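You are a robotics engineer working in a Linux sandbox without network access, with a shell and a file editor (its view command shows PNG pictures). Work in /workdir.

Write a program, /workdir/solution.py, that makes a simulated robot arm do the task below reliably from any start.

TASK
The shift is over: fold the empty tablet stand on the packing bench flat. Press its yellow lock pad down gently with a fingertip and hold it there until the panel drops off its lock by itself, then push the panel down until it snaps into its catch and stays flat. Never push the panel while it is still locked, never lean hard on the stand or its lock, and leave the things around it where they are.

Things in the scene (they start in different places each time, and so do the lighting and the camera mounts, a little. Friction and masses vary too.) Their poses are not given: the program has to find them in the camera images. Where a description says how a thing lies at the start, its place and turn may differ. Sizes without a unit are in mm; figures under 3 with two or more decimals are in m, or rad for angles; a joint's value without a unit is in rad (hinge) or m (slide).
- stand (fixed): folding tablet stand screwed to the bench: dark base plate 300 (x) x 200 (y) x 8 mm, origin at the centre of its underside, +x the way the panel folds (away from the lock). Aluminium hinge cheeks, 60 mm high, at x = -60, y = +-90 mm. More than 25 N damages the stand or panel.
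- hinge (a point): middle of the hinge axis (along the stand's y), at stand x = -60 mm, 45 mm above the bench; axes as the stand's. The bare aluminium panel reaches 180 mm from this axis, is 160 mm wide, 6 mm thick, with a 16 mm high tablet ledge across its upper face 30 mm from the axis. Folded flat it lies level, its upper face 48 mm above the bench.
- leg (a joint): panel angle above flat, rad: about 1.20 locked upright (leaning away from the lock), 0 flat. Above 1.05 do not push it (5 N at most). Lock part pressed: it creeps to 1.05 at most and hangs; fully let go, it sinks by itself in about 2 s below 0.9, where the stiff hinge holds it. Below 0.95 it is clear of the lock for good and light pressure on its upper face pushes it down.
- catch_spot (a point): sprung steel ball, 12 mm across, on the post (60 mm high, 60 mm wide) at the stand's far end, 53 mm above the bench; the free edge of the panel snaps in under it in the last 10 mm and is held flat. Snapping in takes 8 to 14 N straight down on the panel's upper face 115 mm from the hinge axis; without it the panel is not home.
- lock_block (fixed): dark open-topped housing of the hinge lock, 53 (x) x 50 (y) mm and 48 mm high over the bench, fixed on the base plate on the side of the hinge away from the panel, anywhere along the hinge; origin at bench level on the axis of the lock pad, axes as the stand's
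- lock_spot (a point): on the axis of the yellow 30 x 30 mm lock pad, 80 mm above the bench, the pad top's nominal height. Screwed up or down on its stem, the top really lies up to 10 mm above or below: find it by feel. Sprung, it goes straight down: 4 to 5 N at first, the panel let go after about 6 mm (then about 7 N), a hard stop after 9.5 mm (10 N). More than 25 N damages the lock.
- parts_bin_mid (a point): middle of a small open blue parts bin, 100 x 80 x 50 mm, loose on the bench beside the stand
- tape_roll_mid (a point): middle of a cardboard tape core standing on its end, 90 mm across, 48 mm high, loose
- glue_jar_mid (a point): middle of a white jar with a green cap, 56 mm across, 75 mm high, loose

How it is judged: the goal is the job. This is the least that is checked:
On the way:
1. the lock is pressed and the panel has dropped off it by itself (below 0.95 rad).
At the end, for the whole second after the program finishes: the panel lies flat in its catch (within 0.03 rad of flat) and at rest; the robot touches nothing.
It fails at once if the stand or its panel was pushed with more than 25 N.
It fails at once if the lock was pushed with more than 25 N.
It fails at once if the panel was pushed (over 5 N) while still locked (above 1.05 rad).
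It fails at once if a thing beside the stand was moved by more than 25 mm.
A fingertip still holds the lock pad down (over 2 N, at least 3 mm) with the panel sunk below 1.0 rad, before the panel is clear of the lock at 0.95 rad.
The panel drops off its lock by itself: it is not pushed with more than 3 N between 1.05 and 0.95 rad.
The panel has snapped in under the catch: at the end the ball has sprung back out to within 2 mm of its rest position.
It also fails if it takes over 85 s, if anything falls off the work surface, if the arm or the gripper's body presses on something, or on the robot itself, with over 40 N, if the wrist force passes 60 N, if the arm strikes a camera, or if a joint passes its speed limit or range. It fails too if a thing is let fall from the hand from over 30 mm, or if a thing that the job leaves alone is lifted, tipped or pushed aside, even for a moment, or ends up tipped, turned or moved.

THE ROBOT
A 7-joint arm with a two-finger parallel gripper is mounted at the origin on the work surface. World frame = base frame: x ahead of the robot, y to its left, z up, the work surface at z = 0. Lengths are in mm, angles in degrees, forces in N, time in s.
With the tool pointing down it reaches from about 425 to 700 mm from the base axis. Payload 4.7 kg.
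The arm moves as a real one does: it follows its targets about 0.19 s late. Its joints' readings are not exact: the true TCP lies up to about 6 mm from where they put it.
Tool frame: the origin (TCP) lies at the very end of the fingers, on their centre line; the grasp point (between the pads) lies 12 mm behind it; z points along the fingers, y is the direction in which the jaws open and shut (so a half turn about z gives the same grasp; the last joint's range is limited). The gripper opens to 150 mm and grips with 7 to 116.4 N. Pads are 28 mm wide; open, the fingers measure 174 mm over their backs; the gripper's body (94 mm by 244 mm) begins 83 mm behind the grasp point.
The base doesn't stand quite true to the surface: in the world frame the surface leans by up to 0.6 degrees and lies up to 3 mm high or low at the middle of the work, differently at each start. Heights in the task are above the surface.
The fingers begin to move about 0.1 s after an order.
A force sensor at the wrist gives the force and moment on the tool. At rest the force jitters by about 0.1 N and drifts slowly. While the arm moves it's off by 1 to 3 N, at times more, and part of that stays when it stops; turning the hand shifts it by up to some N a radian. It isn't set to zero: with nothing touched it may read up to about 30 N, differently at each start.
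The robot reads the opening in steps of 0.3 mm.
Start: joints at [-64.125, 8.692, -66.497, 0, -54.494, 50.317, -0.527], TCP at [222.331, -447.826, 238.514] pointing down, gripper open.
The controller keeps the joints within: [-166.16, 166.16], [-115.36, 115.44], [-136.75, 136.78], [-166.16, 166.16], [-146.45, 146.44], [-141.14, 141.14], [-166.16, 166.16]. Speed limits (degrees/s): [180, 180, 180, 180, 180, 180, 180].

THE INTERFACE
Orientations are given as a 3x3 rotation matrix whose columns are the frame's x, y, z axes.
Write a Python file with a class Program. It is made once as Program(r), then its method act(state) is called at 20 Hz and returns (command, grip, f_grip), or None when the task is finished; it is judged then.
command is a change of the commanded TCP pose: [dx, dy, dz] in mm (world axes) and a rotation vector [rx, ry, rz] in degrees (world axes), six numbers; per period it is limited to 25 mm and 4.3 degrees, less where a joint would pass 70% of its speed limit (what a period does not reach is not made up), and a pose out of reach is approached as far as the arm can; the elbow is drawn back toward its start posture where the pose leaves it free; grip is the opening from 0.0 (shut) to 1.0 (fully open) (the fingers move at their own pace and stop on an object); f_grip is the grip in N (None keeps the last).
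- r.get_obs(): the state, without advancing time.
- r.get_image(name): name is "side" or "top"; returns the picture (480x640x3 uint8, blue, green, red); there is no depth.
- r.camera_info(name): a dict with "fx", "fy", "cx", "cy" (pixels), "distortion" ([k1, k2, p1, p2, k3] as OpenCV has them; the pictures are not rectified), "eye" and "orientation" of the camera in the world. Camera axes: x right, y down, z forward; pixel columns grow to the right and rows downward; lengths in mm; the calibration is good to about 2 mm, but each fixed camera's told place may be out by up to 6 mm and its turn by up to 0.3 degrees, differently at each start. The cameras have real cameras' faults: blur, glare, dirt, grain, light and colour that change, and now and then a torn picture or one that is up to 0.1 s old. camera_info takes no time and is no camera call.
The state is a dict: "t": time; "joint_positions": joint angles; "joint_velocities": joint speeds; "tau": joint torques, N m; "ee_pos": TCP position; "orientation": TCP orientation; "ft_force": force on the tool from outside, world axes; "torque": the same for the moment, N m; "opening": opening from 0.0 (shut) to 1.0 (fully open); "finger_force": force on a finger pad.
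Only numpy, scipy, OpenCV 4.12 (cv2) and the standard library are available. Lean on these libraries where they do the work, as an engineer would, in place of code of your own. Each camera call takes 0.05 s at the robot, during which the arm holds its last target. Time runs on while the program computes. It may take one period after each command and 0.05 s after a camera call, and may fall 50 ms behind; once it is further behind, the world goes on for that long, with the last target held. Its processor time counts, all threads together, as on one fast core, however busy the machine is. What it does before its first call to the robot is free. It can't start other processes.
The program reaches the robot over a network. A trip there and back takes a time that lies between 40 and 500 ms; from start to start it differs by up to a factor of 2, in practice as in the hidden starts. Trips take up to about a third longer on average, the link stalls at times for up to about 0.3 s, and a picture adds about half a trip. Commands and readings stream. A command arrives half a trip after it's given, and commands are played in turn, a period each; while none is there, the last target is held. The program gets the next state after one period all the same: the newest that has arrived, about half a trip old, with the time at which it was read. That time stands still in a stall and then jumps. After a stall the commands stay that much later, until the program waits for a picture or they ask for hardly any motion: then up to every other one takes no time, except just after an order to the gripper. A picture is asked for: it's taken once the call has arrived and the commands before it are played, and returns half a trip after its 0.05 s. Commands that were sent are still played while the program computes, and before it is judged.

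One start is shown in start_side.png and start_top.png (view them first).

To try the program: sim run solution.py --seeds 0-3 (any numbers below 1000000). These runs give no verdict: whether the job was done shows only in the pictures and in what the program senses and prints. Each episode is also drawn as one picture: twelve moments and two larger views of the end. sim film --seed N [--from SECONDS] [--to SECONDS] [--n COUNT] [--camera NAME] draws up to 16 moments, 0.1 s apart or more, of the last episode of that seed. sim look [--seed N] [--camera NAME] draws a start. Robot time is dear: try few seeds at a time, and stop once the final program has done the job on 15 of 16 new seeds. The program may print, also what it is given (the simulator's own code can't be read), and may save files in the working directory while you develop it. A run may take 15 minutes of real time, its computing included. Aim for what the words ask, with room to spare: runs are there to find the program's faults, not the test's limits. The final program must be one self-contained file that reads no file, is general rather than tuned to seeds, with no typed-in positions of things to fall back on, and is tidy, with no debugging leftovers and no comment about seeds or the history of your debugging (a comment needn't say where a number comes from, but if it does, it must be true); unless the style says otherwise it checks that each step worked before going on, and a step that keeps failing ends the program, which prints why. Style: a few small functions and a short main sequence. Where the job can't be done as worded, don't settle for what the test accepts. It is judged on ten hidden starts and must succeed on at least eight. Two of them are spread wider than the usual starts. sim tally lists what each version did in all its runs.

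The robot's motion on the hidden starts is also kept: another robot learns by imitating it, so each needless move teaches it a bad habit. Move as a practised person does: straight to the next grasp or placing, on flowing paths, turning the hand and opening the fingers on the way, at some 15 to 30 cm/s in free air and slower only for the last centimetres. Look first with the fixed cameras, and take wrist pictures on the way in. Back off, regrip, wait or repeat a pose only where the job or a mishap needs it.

View /workdir/start_side.png

View /workdir/start_top.png

```bash
cd /workdir; ls -la; sim --help; sim run --help; sim look --help; sim film --help; nproc
```

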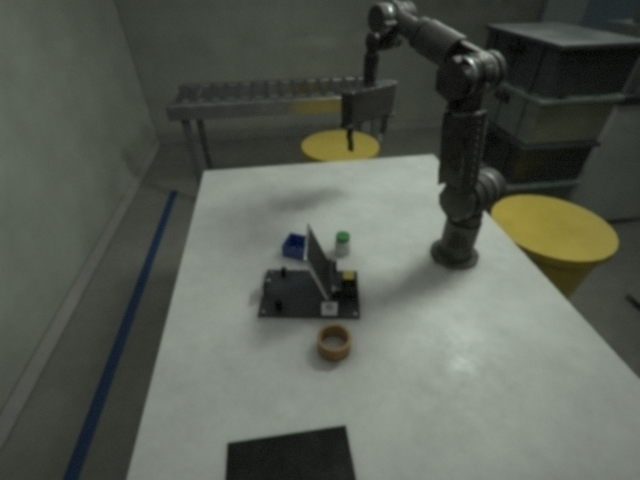

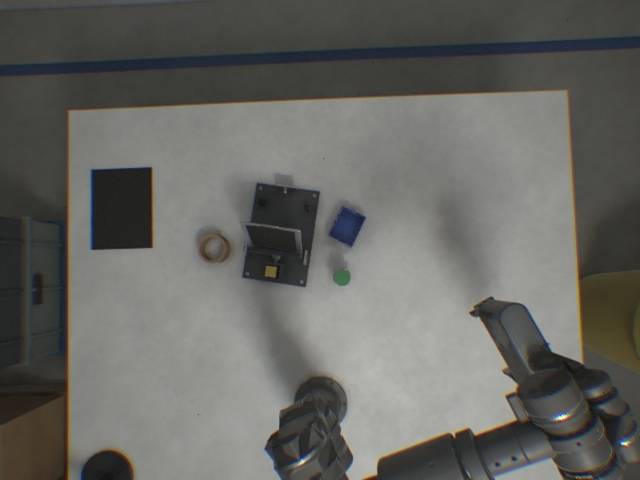

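```text
total 664
drwxr-xr-x  3 agent agent   4096 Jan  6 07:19 .
drwxr-xr-x 23 root  root    4096 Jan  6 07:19 ..
drwxr-xr-x  2 agent agent   4096 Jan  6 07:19 pics
-rw-r--r--  1 agent agent 335789 Jan  1  1970 start_side.png
-rw-r--r--  1 agent agent 330038 Jan  1  1970 start_top.png
usage: sim [-h] {run,look,film,tally} ...

positional arguments:
  {run,look,film,tally}

options:
  -h, --help            show this help message and exit
usage: sim run [-h] [--seeds SEEDS] [--film] program

positional arguments:
  program

options:
  -h, --help     show this help message and exit
  --seeds SEEDS
  --film
usage: sim look [-h] [--seed SEED] [--camera CAMERA]

options:
  -h, --help       show this help message and exit
  --seed SEED
  --camera CAMERA
usage: sim film [-h] [--seed SEED] [--from START] [--to STOP] [--n N]
                [--camera CAMERA]

options:
  -h, --help       show this help message and exit
  --seed SEED
  --from START
  --to STOP
  --n N
  --camera CAMERA
4
```

```bash
cd /workdir; mkdir -p data; cat > grab.py <<'E'
import numpy as np, cv2, pickle, time, os
class Program:
    def __init__(s, r):
        s.r=r
        d={'obs':r.get_obs()}
        for n in ('top','side'):
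            d[n+'_info']=r.camera_info(n)
            d[n]=[r.get_image(n) for _ in range(3)]
        d['obs2']=r.get_obs()
        k=len(os.listdir('/workdir/data'))
        pickle.dump(d,open('/workdir/data/%d.pkl'%time.time_ns(),'wb'))
        print(d['obs'],d['obs2']['t'],d['top_info'],d['side_info'])
    def act(s,st): return None
E
sim run grab.py --seeds 0-1; ls -la data pics; sim look --seed 2; sim tally
```

```text
seed 0: ran (3.53 s)
  peaks (forces smoothed over 0.04 s; joint_speed as a share of its limit): {'wrist_N': 4.02, 'joint_speed': 0.02}
  printed:
    {'t': 0.0, 'joint_positions': array([-64.04998417,   9.11057163, -67.12609993,   0.25425899,
           -54.78993923,  50.04752042,  -0.53336326]), 'joint_velocities': array([-0.25401529, -1.48678172,  0.74327092, -0.23228054, -0.3331327 ,
            0.68381841,  0.02346198]), 'tau': array([ -0.13114116, -28.58554879,  22.7791217 ,  -0.87743291,
             2.6467295 ,   0.10457128,   0.04853911]), 'ee_pos': array([ 222.77626651, -442.73628407,  229.52426369]), 'orientation': array([[-0.44687841,  0.89458414, -0.00434683],
           [ 0.89439918,  0.44687705,  0.01873512],
           [ 0.01870264,  0.00448452, -0.99981503]]), 'ft_force': array([  4.08731585,   7.71881313, -12.92027172]), 'torque': array([ 0.27280049, -0.26592847, -0.07483918]), 'finger_force': 0.0, 'opening': 1.000693518271539} 2.1167 {'fx': 392.13, 'fy': 391.63, 'cx': 325.23, 'cy': 247.35, 'distortion': array([-0.04974,  0.06047,  0.00043,  0.00074, -0.02034]), 'eye': array([ 414.20182608,  -60.3031436 , 1216.13589538]), 'orientation': array([[-0.00735431, -0.99756341,  0.06937694],
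           [-0.99996716,  0.00757275,  0.00288615],
           [-0.00340449, -0.06935343, -0.99758634]])} {'fx': 349.5733333333333, 'fy': 349.5733333333333, 'cx': 319.68666666666667, 'cy': 246.67333333333332, 'distortion': array([0., 0., 0., 0., 0.]), 'eye': array([571.72531711, 835.9015078 , 786.94634558]), 'orientation': array([[-0.99722326,  0.03137804, -0.06753653],
           [ 0.07238901,  0.62132925, -0.78019856],
           [ 0.01748132, -0.78292105, -0.62187541]])}
seed 1: ran (3.48 s)
  peaks (forces smoothed over 0.04 s; joint_speed as a share of its limit): {'wrist_N': 3.72, 'joint_speed': 0.02}
  printed:
    {'t': 0.0, 'joint_positions': array([-64.4412624 ,   9.11598213, -67.12299203,   0.25583764,
           -54.78984461,  50.10296404,  -0.53464771]), 'joint_velocities': array([-0.00568503, -1.03247744,  1.60198927,  0.1268732 ,  0.20884955,
            0.51146548,  0.08571177]), 'tau': array([  0.1876928 , -28.59862022,  22.79038361,  -0.76612014,
             2.66648734,   0.1441152 ,   0.04753555]), 'ee_pos': array([ 219.61516919, -443.94296175,  229.50819847]), 'orientation': array([[-0.44078196,  0.89760226, -0.00462981],
           [ 0.89739782,  0.44078309,  0.01968299],
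           [ 0.01970823,  0.00452113, -0.99979555]]), 'ft_force': array([ 1.11160722, -7.45625458, -3.33430242]), 'torque': array([-0.08538306, -0.02494473,  0.00726059]), 'finger_force': 0.0, 'opening': 1.000693518271539} 2.075 {'fx': 392.13, 'fy': 391.63, 'cx': 325.23, 'cy': 247.35, 'distortion': array([-0.04974,  0.06047,  0.00043,  0.00074, -0.02034]), 'eye': array([ 406.71501616,  -42.2843976 , 1235.13843585]), 'orientation': array([[-2.01578079e-02, -9.97260435e-01,  7.11708378e-02],
           [-9.99795555e-01,  2.02194702e-02,  1.45999419e-04],
           [-1.58463608e-03, -7.11533443e-02, -9.97464130e-01]])} {'fx': 349.5733333333333, 'fy': 349.5733333333333, 'cx': 319.68666666666667, 'cy': 246.67333333333332, 'distortion': array([0., 0., 0., 0., 0.]), 'eye': array([577.7257582 , 855.03180162, 792.42680612]), 'orientation': array([[-0.99461794,  0.07123238, -0.07524027],
           [ 0.10322255,  0.61845237, -0.77901333],
           [-0.00895845, -0.78258713, -0.62247661]])}
2 run
data:
total 10816
drwxr-xr-x 2 agent agent    4096 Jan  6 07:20 .
drwxr-xr-x 4 agent agent    4096 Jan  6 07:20 ..
-rw-r--r-- 1 agent agent 5531951 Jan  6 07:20 1799220014973156246.pkl
-rw-r--r-- 1 agent agent 5531951 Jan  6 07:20 1799220015304643874.pkl

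pics:
total 8
drwxr-xr-x 2 agent agent 4096 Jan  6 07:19 .
drwxr-xr-x 4 agent agent 4096 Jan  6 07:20 ..
picture: /workdir/pics/look_1.png
version 1, grab.py: 2 runs, on seeds 0-1; peak wrist force 4 N, highest fall 0 mm, largest shift of a thing to be left alone 0 mm
The program as it stands hasn't run.
```

```bash
cd /workdir; sed -i "s/^        print.*//; s/range(3)/range(2)/" grab.py; sim run grab.py --seeds 2-13 | grep seed; cat > show.py <<'E'
import pickle,glob,cv2,numpy as np
D=[pickle.load(open(f,'rb')) for f in sorted(glob.glob('data/*.pkl'))]
def proj(I,P):
    R=I['orientation'];K=np.array([[I['fx'],0,I['cx']],[0,I['fy'],I['cy']],[0,0,1]])
    return cv2.projectPoints(np.array(P,float).reshape(-1,3),cv2.Rodrigues(R.T)[0],-R.T@I['eye'],K,np.array(I['distortion']))[0].reshape(-1,2)
for n in('top','side'):
    T=[]
    for d in D:
        u,v=proj(d[n+'_info'],[560,30,0])[0].astype(int)
        T.append(cv2.resize(d[n][0][v-110:v+90,u-100:u+100],None,fx=2,fy=2,interpolation=cv2.INTER_CUBIC))
    while len(T)%4:T.append(T[0]*0)
    cv2.imwrite(f'pics/{n}.png',np.vstack([np.hstack(T[i:i+4]) for i in range(0,len(T),4)]))
E
python3 show.py
```

View /workdir/pics/top.png

View /workdir/pics/side.png

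```text
seed 2: ran (2.33 s)
seed 3: ran (2.62 s)
seed 4: ran (2.47 s)
seed 5: ran (2.63 s)
seed 6: ran (2.34 s)
seed 7: ran (2.18 s)
seed 8: ran (2.44 s)
seed 9: ran (2.52 s)
seed 10: ran (2.23 s)
seed 11: ran (2.22 s)
seed 12: ran (2.43 s)
seed 13: ran (2.73 s)
```

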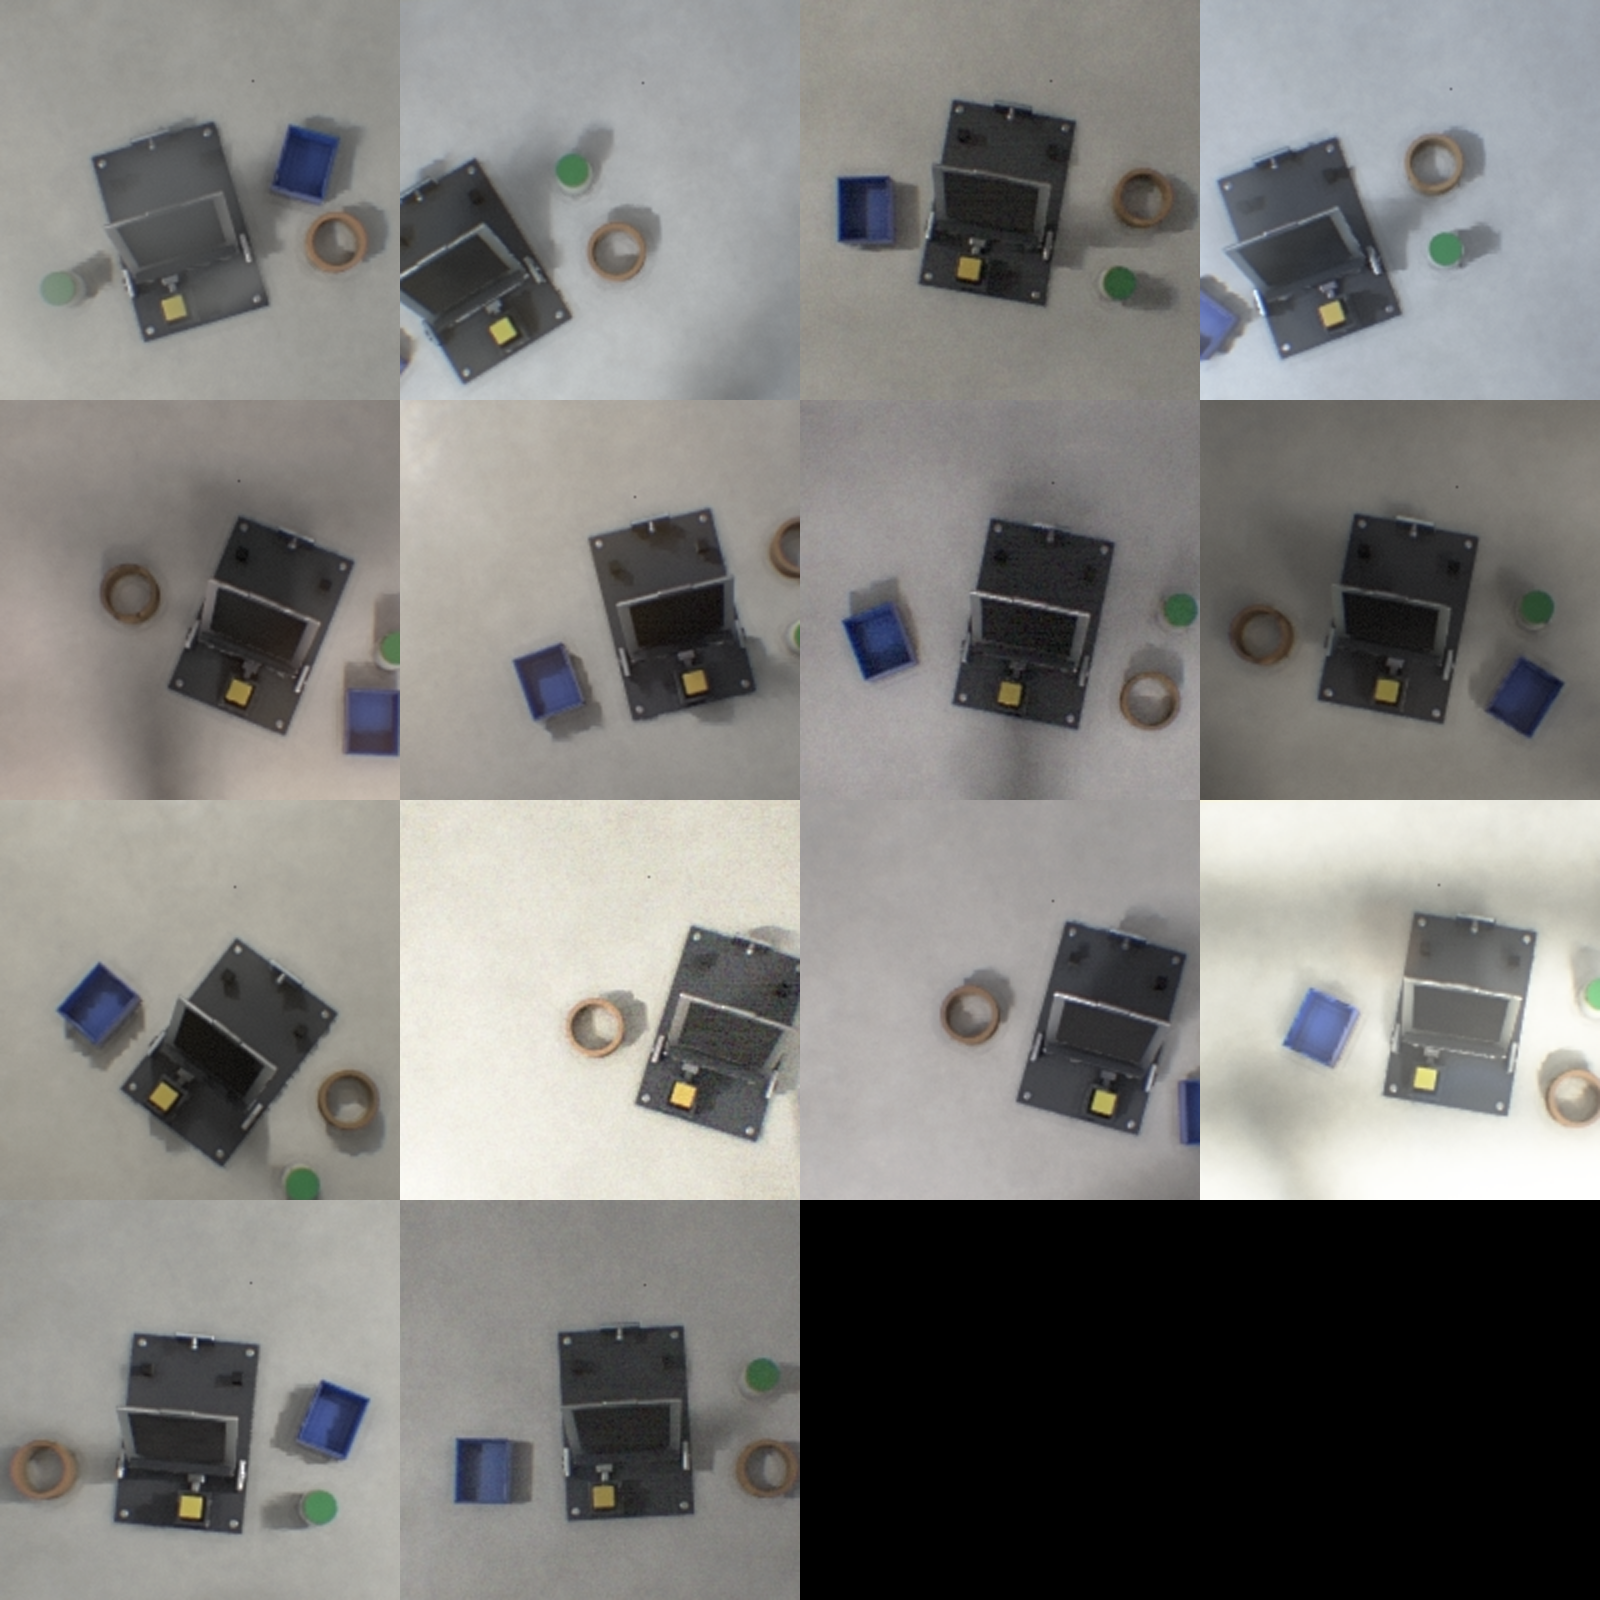

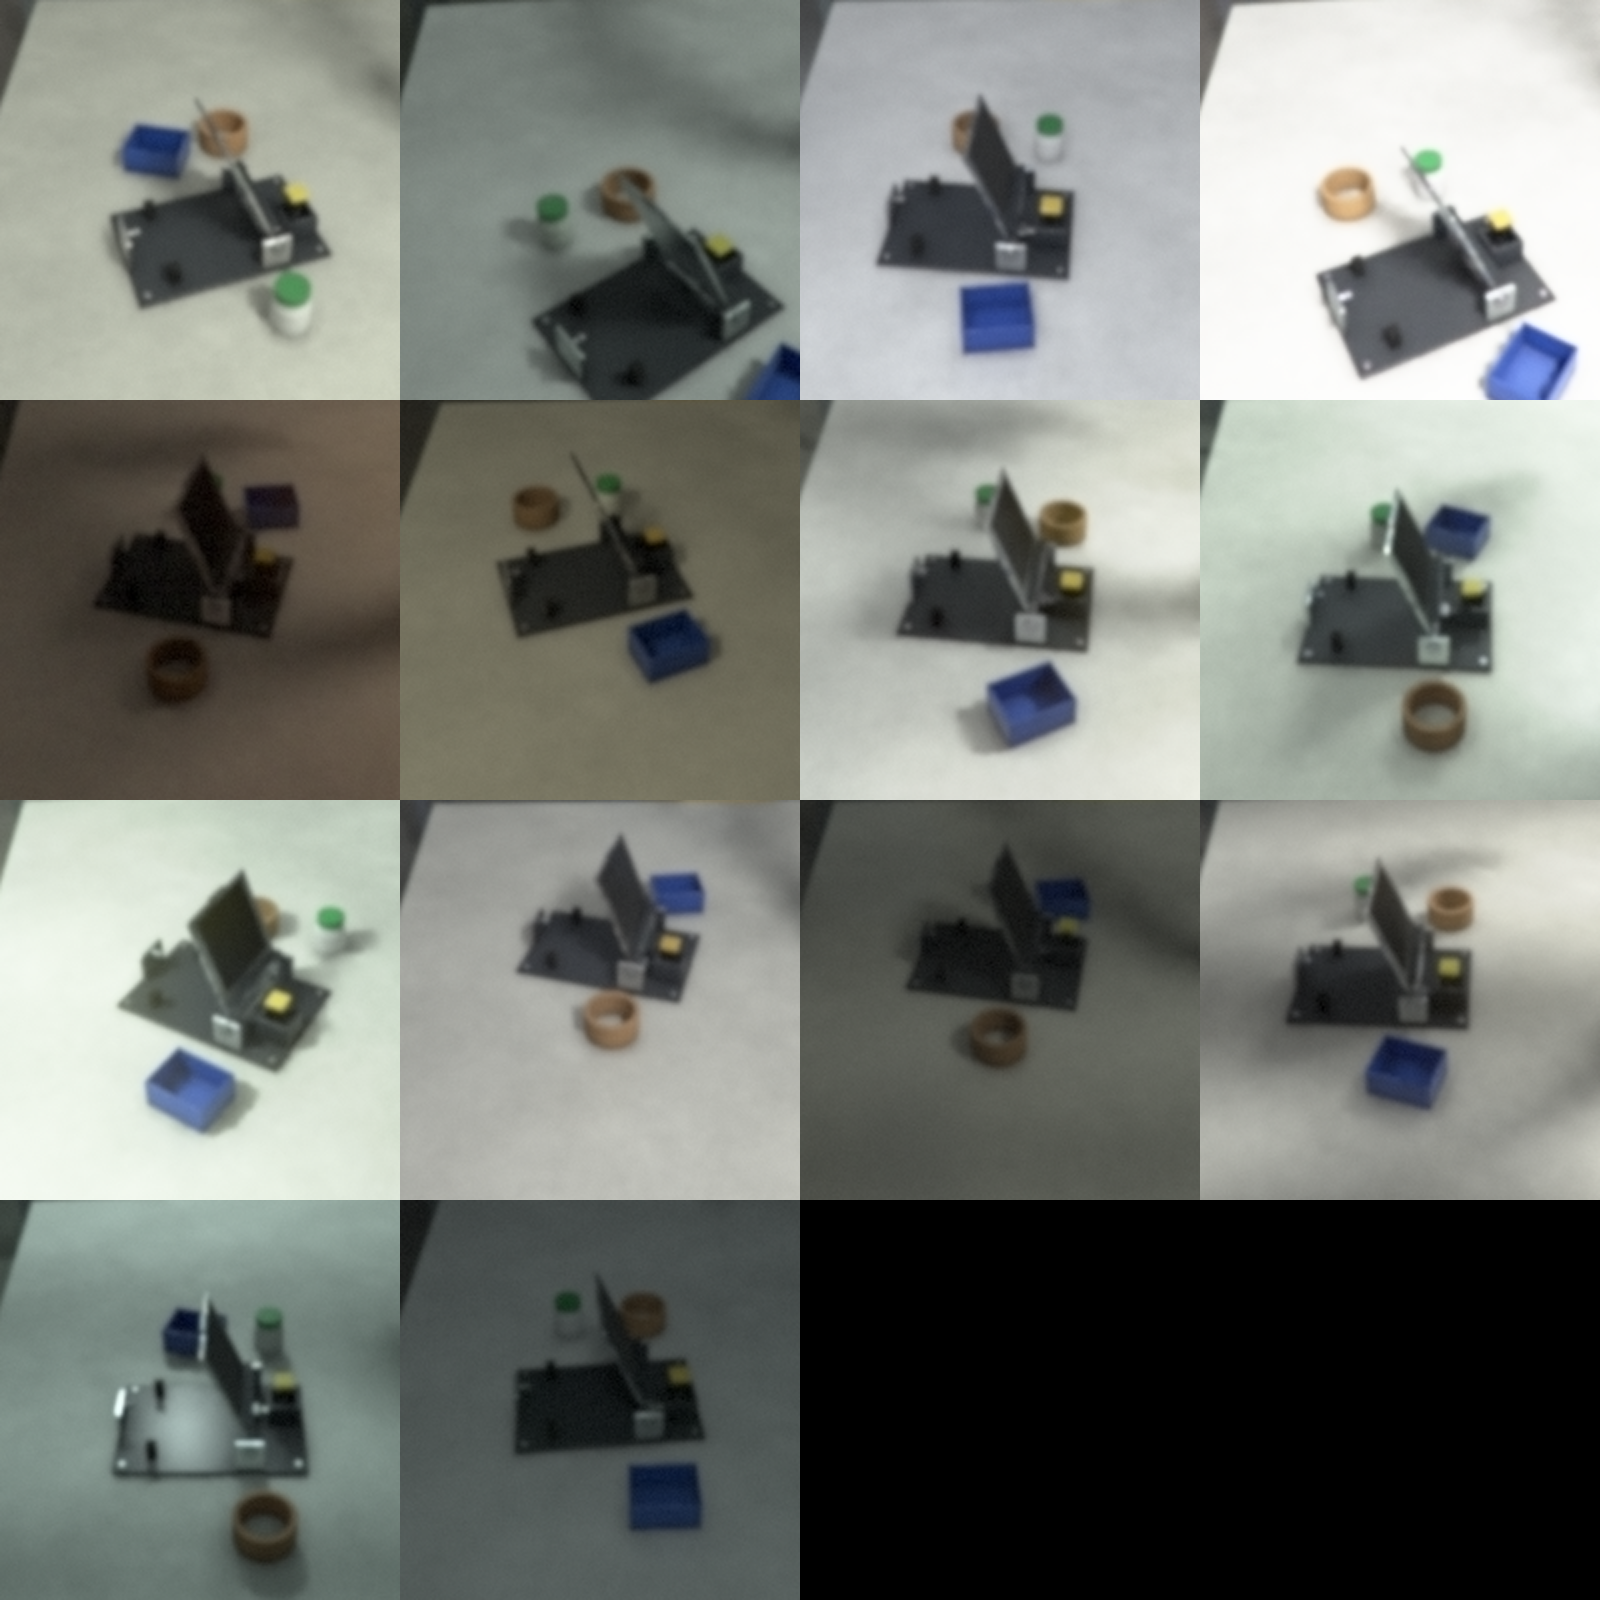

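```bash
cd /workdir; cat > vis.py <<'E'
import cv2
import numpy as np
from scipy.ndimage import map_coordinates, maximum_filter
from scipy.optimize import minimize
from scipy.spatial.transform import Rotation

PLATE_X, PLATE_Y, PLATE_Z = 150.0, 100.0, 8.0
HINGE_X, HINGE_Z = -60.0, 45.0
PANEL_LENGTH, PANEL_Y, PANEL_FACE = 180.0, 80.0, 3.0
PAD_X, PAD_Z = -115.0, 80.0

def to_world(pose, points):
    return Rotation.from_euler("z", pose[2]).apply(points) + [pose[0], pose[1], 0.0]

class View:
    def __init__(self, r, name):
        info = r.camera_info(name)
        self.K = np.array([[info["fx"], 0, info["cx"]], [0, info["fy"], info["cy"]], [0, 0, 1]])
        self.eye = np.asarray(info["eye"], float)
        self.KR = self.K @ np.asarray(info["orientation"]).T
        image = cv2.undistort(r.get_image(name), self.K, np.asarray(info["distortion"], float))
        self.colour = np.log(cv2.GaussianBlur(image.astype(np.float32), (0, 0), 0.7) + 10)
        self.grey = self.colour.mean(axis=2)
    def project(self, points):
        p = (points - self.eye) @ self.KR.T
        return p[..., :2] / p[..., 2:]
    def sample(self, image, points):
        uv = self.project(points)
        return map_coordinates(image, [uv[..., 1], uv[..., 0]], order=1, mode="nearest")
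    def on_level(self, pixel, z):
        ray = np.linalg.solve(self.KR, [*pixel, 1.0])
        return self.eye + ray * (z - self.eye[2]) / ray[2]

def outline(grow):
    s = np.linspace(-0.92, 0.92, 24)
    sides = [np.c_[s * PLATE_X, np.full(24, k * (PLATE_Y + grow))] for k in (-1, 1)]
    sides += [np.c_[np.full(24, k * (PLATE_X + grow)), s * PLATE_Y] for k in (-1, 1)]
    return np.c_[np.vstack(sides), np.full(96, PLATE_Z/2)]

def plate_score(view, poses, reach):
    poses=np.atleast_2d(poses)
    c,s=np.cos(poses[:,2:]),np.sin(poses[:,2:])
    def S(p):
        w=np.stack([poses[:,:1]+c*p[:,0]-s*p[:,1],poses[:,1:2]+s*p[:,0]+c*p[:,1],0*c+p[:,2]],-1)
        return view.sample(view.grey,w)
    return np.tanh((S(outline(reach))-S(outline(-reach)))/0.6).mean(-1)

def fit_plate(view,pose):
    for reach in (8,4):
        res=minimize(lambda p:-plate_score(view,p,reach)[0],pose,method="Nelder-Mead",options=dict(initial_simplex=pose+np.vstack([np.zeros(3),np.diag([5,5,.03])]),xatol=.1,fatol=1e-4))
        pose=res.x
    return pose,-res.fun

def yellow(view):
    b,g,r=cv2.split(view.colour)
    y=np.exp(np.minimum(g,r))-np.exp(b)
    return y
def find_stand(view):
    y=yellow(view)
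    blob=cv2.GaussianBlur(y,(0,0),2.5)-cv2.GaussianBlur(y,(0,0),7)
    v,u=np.nonzero(blob==maximum_filter(blob,15))
    out=[]
    for i in np.argsort(-blob[v,u])[:5]:
        pad=view.on_level((u[i],v[i]),PAD_Z)
        yaw,off=[a.ravel() for a in np.meshgrid(np.radians(np.arange(-180,180,4)),np.arange(-66,67,11))]
        c,s=np.cos(yaw),np.sin(yaw)
        poses=np.c_[pad[0]-c*PAD_X+s*off,pad[1]-s*PAD_X-c*off,yaw]
        sc=plate_score(view,poses,10)
        out.append((sc.max(),blob[v[i],u[i]],poses[sc.argmax()],(u[i],v[i])))
    return out
def pad_px(view,px):
    u,v=np.round(px).astype(int)
    p=yellow(view)[v-10:v+11,u-10:u+11]
    m=cv2.moments(np.clip(p-(p.max()+np.median(p))/2,0,None))
    return np.array([u-10+m['m10']/m['m00'],v-10+m['m01']/m['m00']])
E
cat > t.py <<'E'
import pickle,glob,time
from vis import *
np.set_printoptions(precision=2,suppress=True,linewidth=200)
class R:
    def __init__(s,d): s.d=d
    def camera_info(s,n): return s.d[n+'_info']
    def get_image(s,n): return s.d[n][0]
T=[]
for k,f in enumerate(sorted(glob.glob('data/*.pkl'))):
    r=R(pickle.load(open(f,'rb')));t=time.time()
    top,side=View(r,'top'),View(r,'side')
    o=find_stand(top);b=max(o,key=lambda a:a[0])
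    p,s=fit_plate(top,b[2]);p2,s2=fit_plate(side,p)
    pad=top.on_level(pad_px(top,b[3]),80)
    loc=Rotation.from_euler('z',-p[2]).apply(pad-[*p[:2],0])
    pad2=side.on_level(pad_px(side,side.project(to_world(p2,loc))),80)
    print(k,np.array([a[0] for a in o]),np.array([a[1] for a in o])[:2],p,round(s,2),p2-p,round(s2,2),loc[:2],np.hypot(*pad[:2]).round(),(pad2-pad)[:2],round(time.time()-t,2))
    if k in(2,6,8,9,12,3):
        X,Y=np.meshgrid(np.arange(-170,170,.66),np.arange(120,-120,-.66))
        P=to_world(p,np.c_[X.ravel(),Y.ravel(),X.ravel()*0+8])
        T.append(np.stack([np.exp(top.sample(top.colour[...,c],P)).reshape(X.shape) for c in range(3)],-1))
cv2.imwrite('pics/a.png',np.vstack([np.hstack(T[:3]),np.hstack(T[3:])]))
E
python3 t.py
```

View /workdir/pics/a.png

```text
0 [0.59 0.07 0.15 0.14 0.12] [34.15 21.31] [545.43  62.56   0.29] 0.51 [-7.26  1.41  0.01] 0.46 [-115.61   37.13] 429.0 [-7.29 -7.94] 0.17
1 [0.77 0.22 0.09 0.16 0.11] [47.42 28.71] [487.93 238.96   0.54] 0.63 [ 5.19 -7.82  0.01] 0.57 [-117.     -6.71] 428.0 [8.71 6.93] 0.14
2 [0.81 0.24 0.17 0.17 0.13] [35.36 24.99] [592.18  34.9   -0.15] 0.72 [ 2.54  7.94 -0.  ] 0.52 [-116.5    20.06] 486.0 [2.47 8.36] 0.13
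3 [0.75 0.15 0.21 0.23 0.08] [43.94 28.81] [522.49 174.05   0.35] 0.62 [-0.38 -0.03  0.  ] 0.54 [-116.18   -7.42] 435.0 [ 1.03 -4.53] 0.13
4 [0.73 0.28 0.24 0.16 0.19] [34.89 23.7 ] [556.99 -64.84  -0.37] 0.64 [6.63 2.76 0.01] 0.46 [-115.71   -9.6 ] 447.0 [7.04 3.46] 0.13
5 [0.79 0.09 0.23 0.11 0.12] [34.54 18.67] [575.15 -79.15   0.26] 0.65 [-1.94  3.53 -0.01] 0.49 [-116.51   -3.83] 477.0 [ 1.23 18.77] 0.13
6 [0.8  0.41 0.16 0.17 0.19] [32.43 22.54] [559.34 -22.04  -0.18] 0.71 [ 2.42  2.79 -0.01] 0.52 [-116.26   11.06] 447.0 [ 4.17 15.05] 0.13
7 [0.76 0.21 0.21 0.16 0.29] [32.94 18.53] [565.63  34.33  -0.16] 0.67 [-2.3  -2.03 -0.  ] 0.49 [-116.26   -7.86] 452.0 [-0.98  1.  ] 0.13
8 [0.82 0.12 0.16 0.18 0.08] [40.06 16.41] [514.49 -16.52  -0.62] 0.71 [ 3.63  2.38 -0.  ] 0.41 [-115.02   30.72] 445.0 [4.16 4.62] 0.12
9 [0.74 0.15 0.07 0.25 0.13] [55.26 32.04] [ 538.78 -160.59   -0.34] 0.64 [-1.32 13.89  0.02] 0.39 [-115.83   32.82] 450.0 [-0.01 20.5 ] 0.13
10 [0.76 0.22 0.09 0.14 0.1 ] [50.59 27.96] [ 555.36 -128.35   -0.25] 0.66 [1.99 8.21 0.04] 0.44 [-114.66  -31.01] 456.0 [-0.43  4.64] 0.13
11 [0.61 0.24 0.14 0.1  0.08] [54.68 33.32] [574.3  -61.73  -0.17] 0.54 [14.35  0.26  0.  ] 0.47 [-115.62   34.77] 466.0 [12.2   1.92] 0.13
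12 [0.74 0.26 0.25 0.25 0.18] [51.18 26.89] [540.89  52.03  -0.08] 0.66 [3.52 4.96 0.  ] 0.45 [-116.3   -19.72] 425.0 [ 1.49 -6.37] 0.12
13 [0.74 0.24 0.11 0.12 0.05] [34.58 16.2 ] [558.9   -7.71   0.05] 0.66 [-8.63 -2.29 -0.01] 0.54 [-115.57   37.59] 442.0 [ -6.68 -12.48] 0.13
[ WARN:0@2.356] global loadsave.cpp:1063 imwrite_ Unsupported depth image for selected encoder is fallbacked to CV_8U.
```

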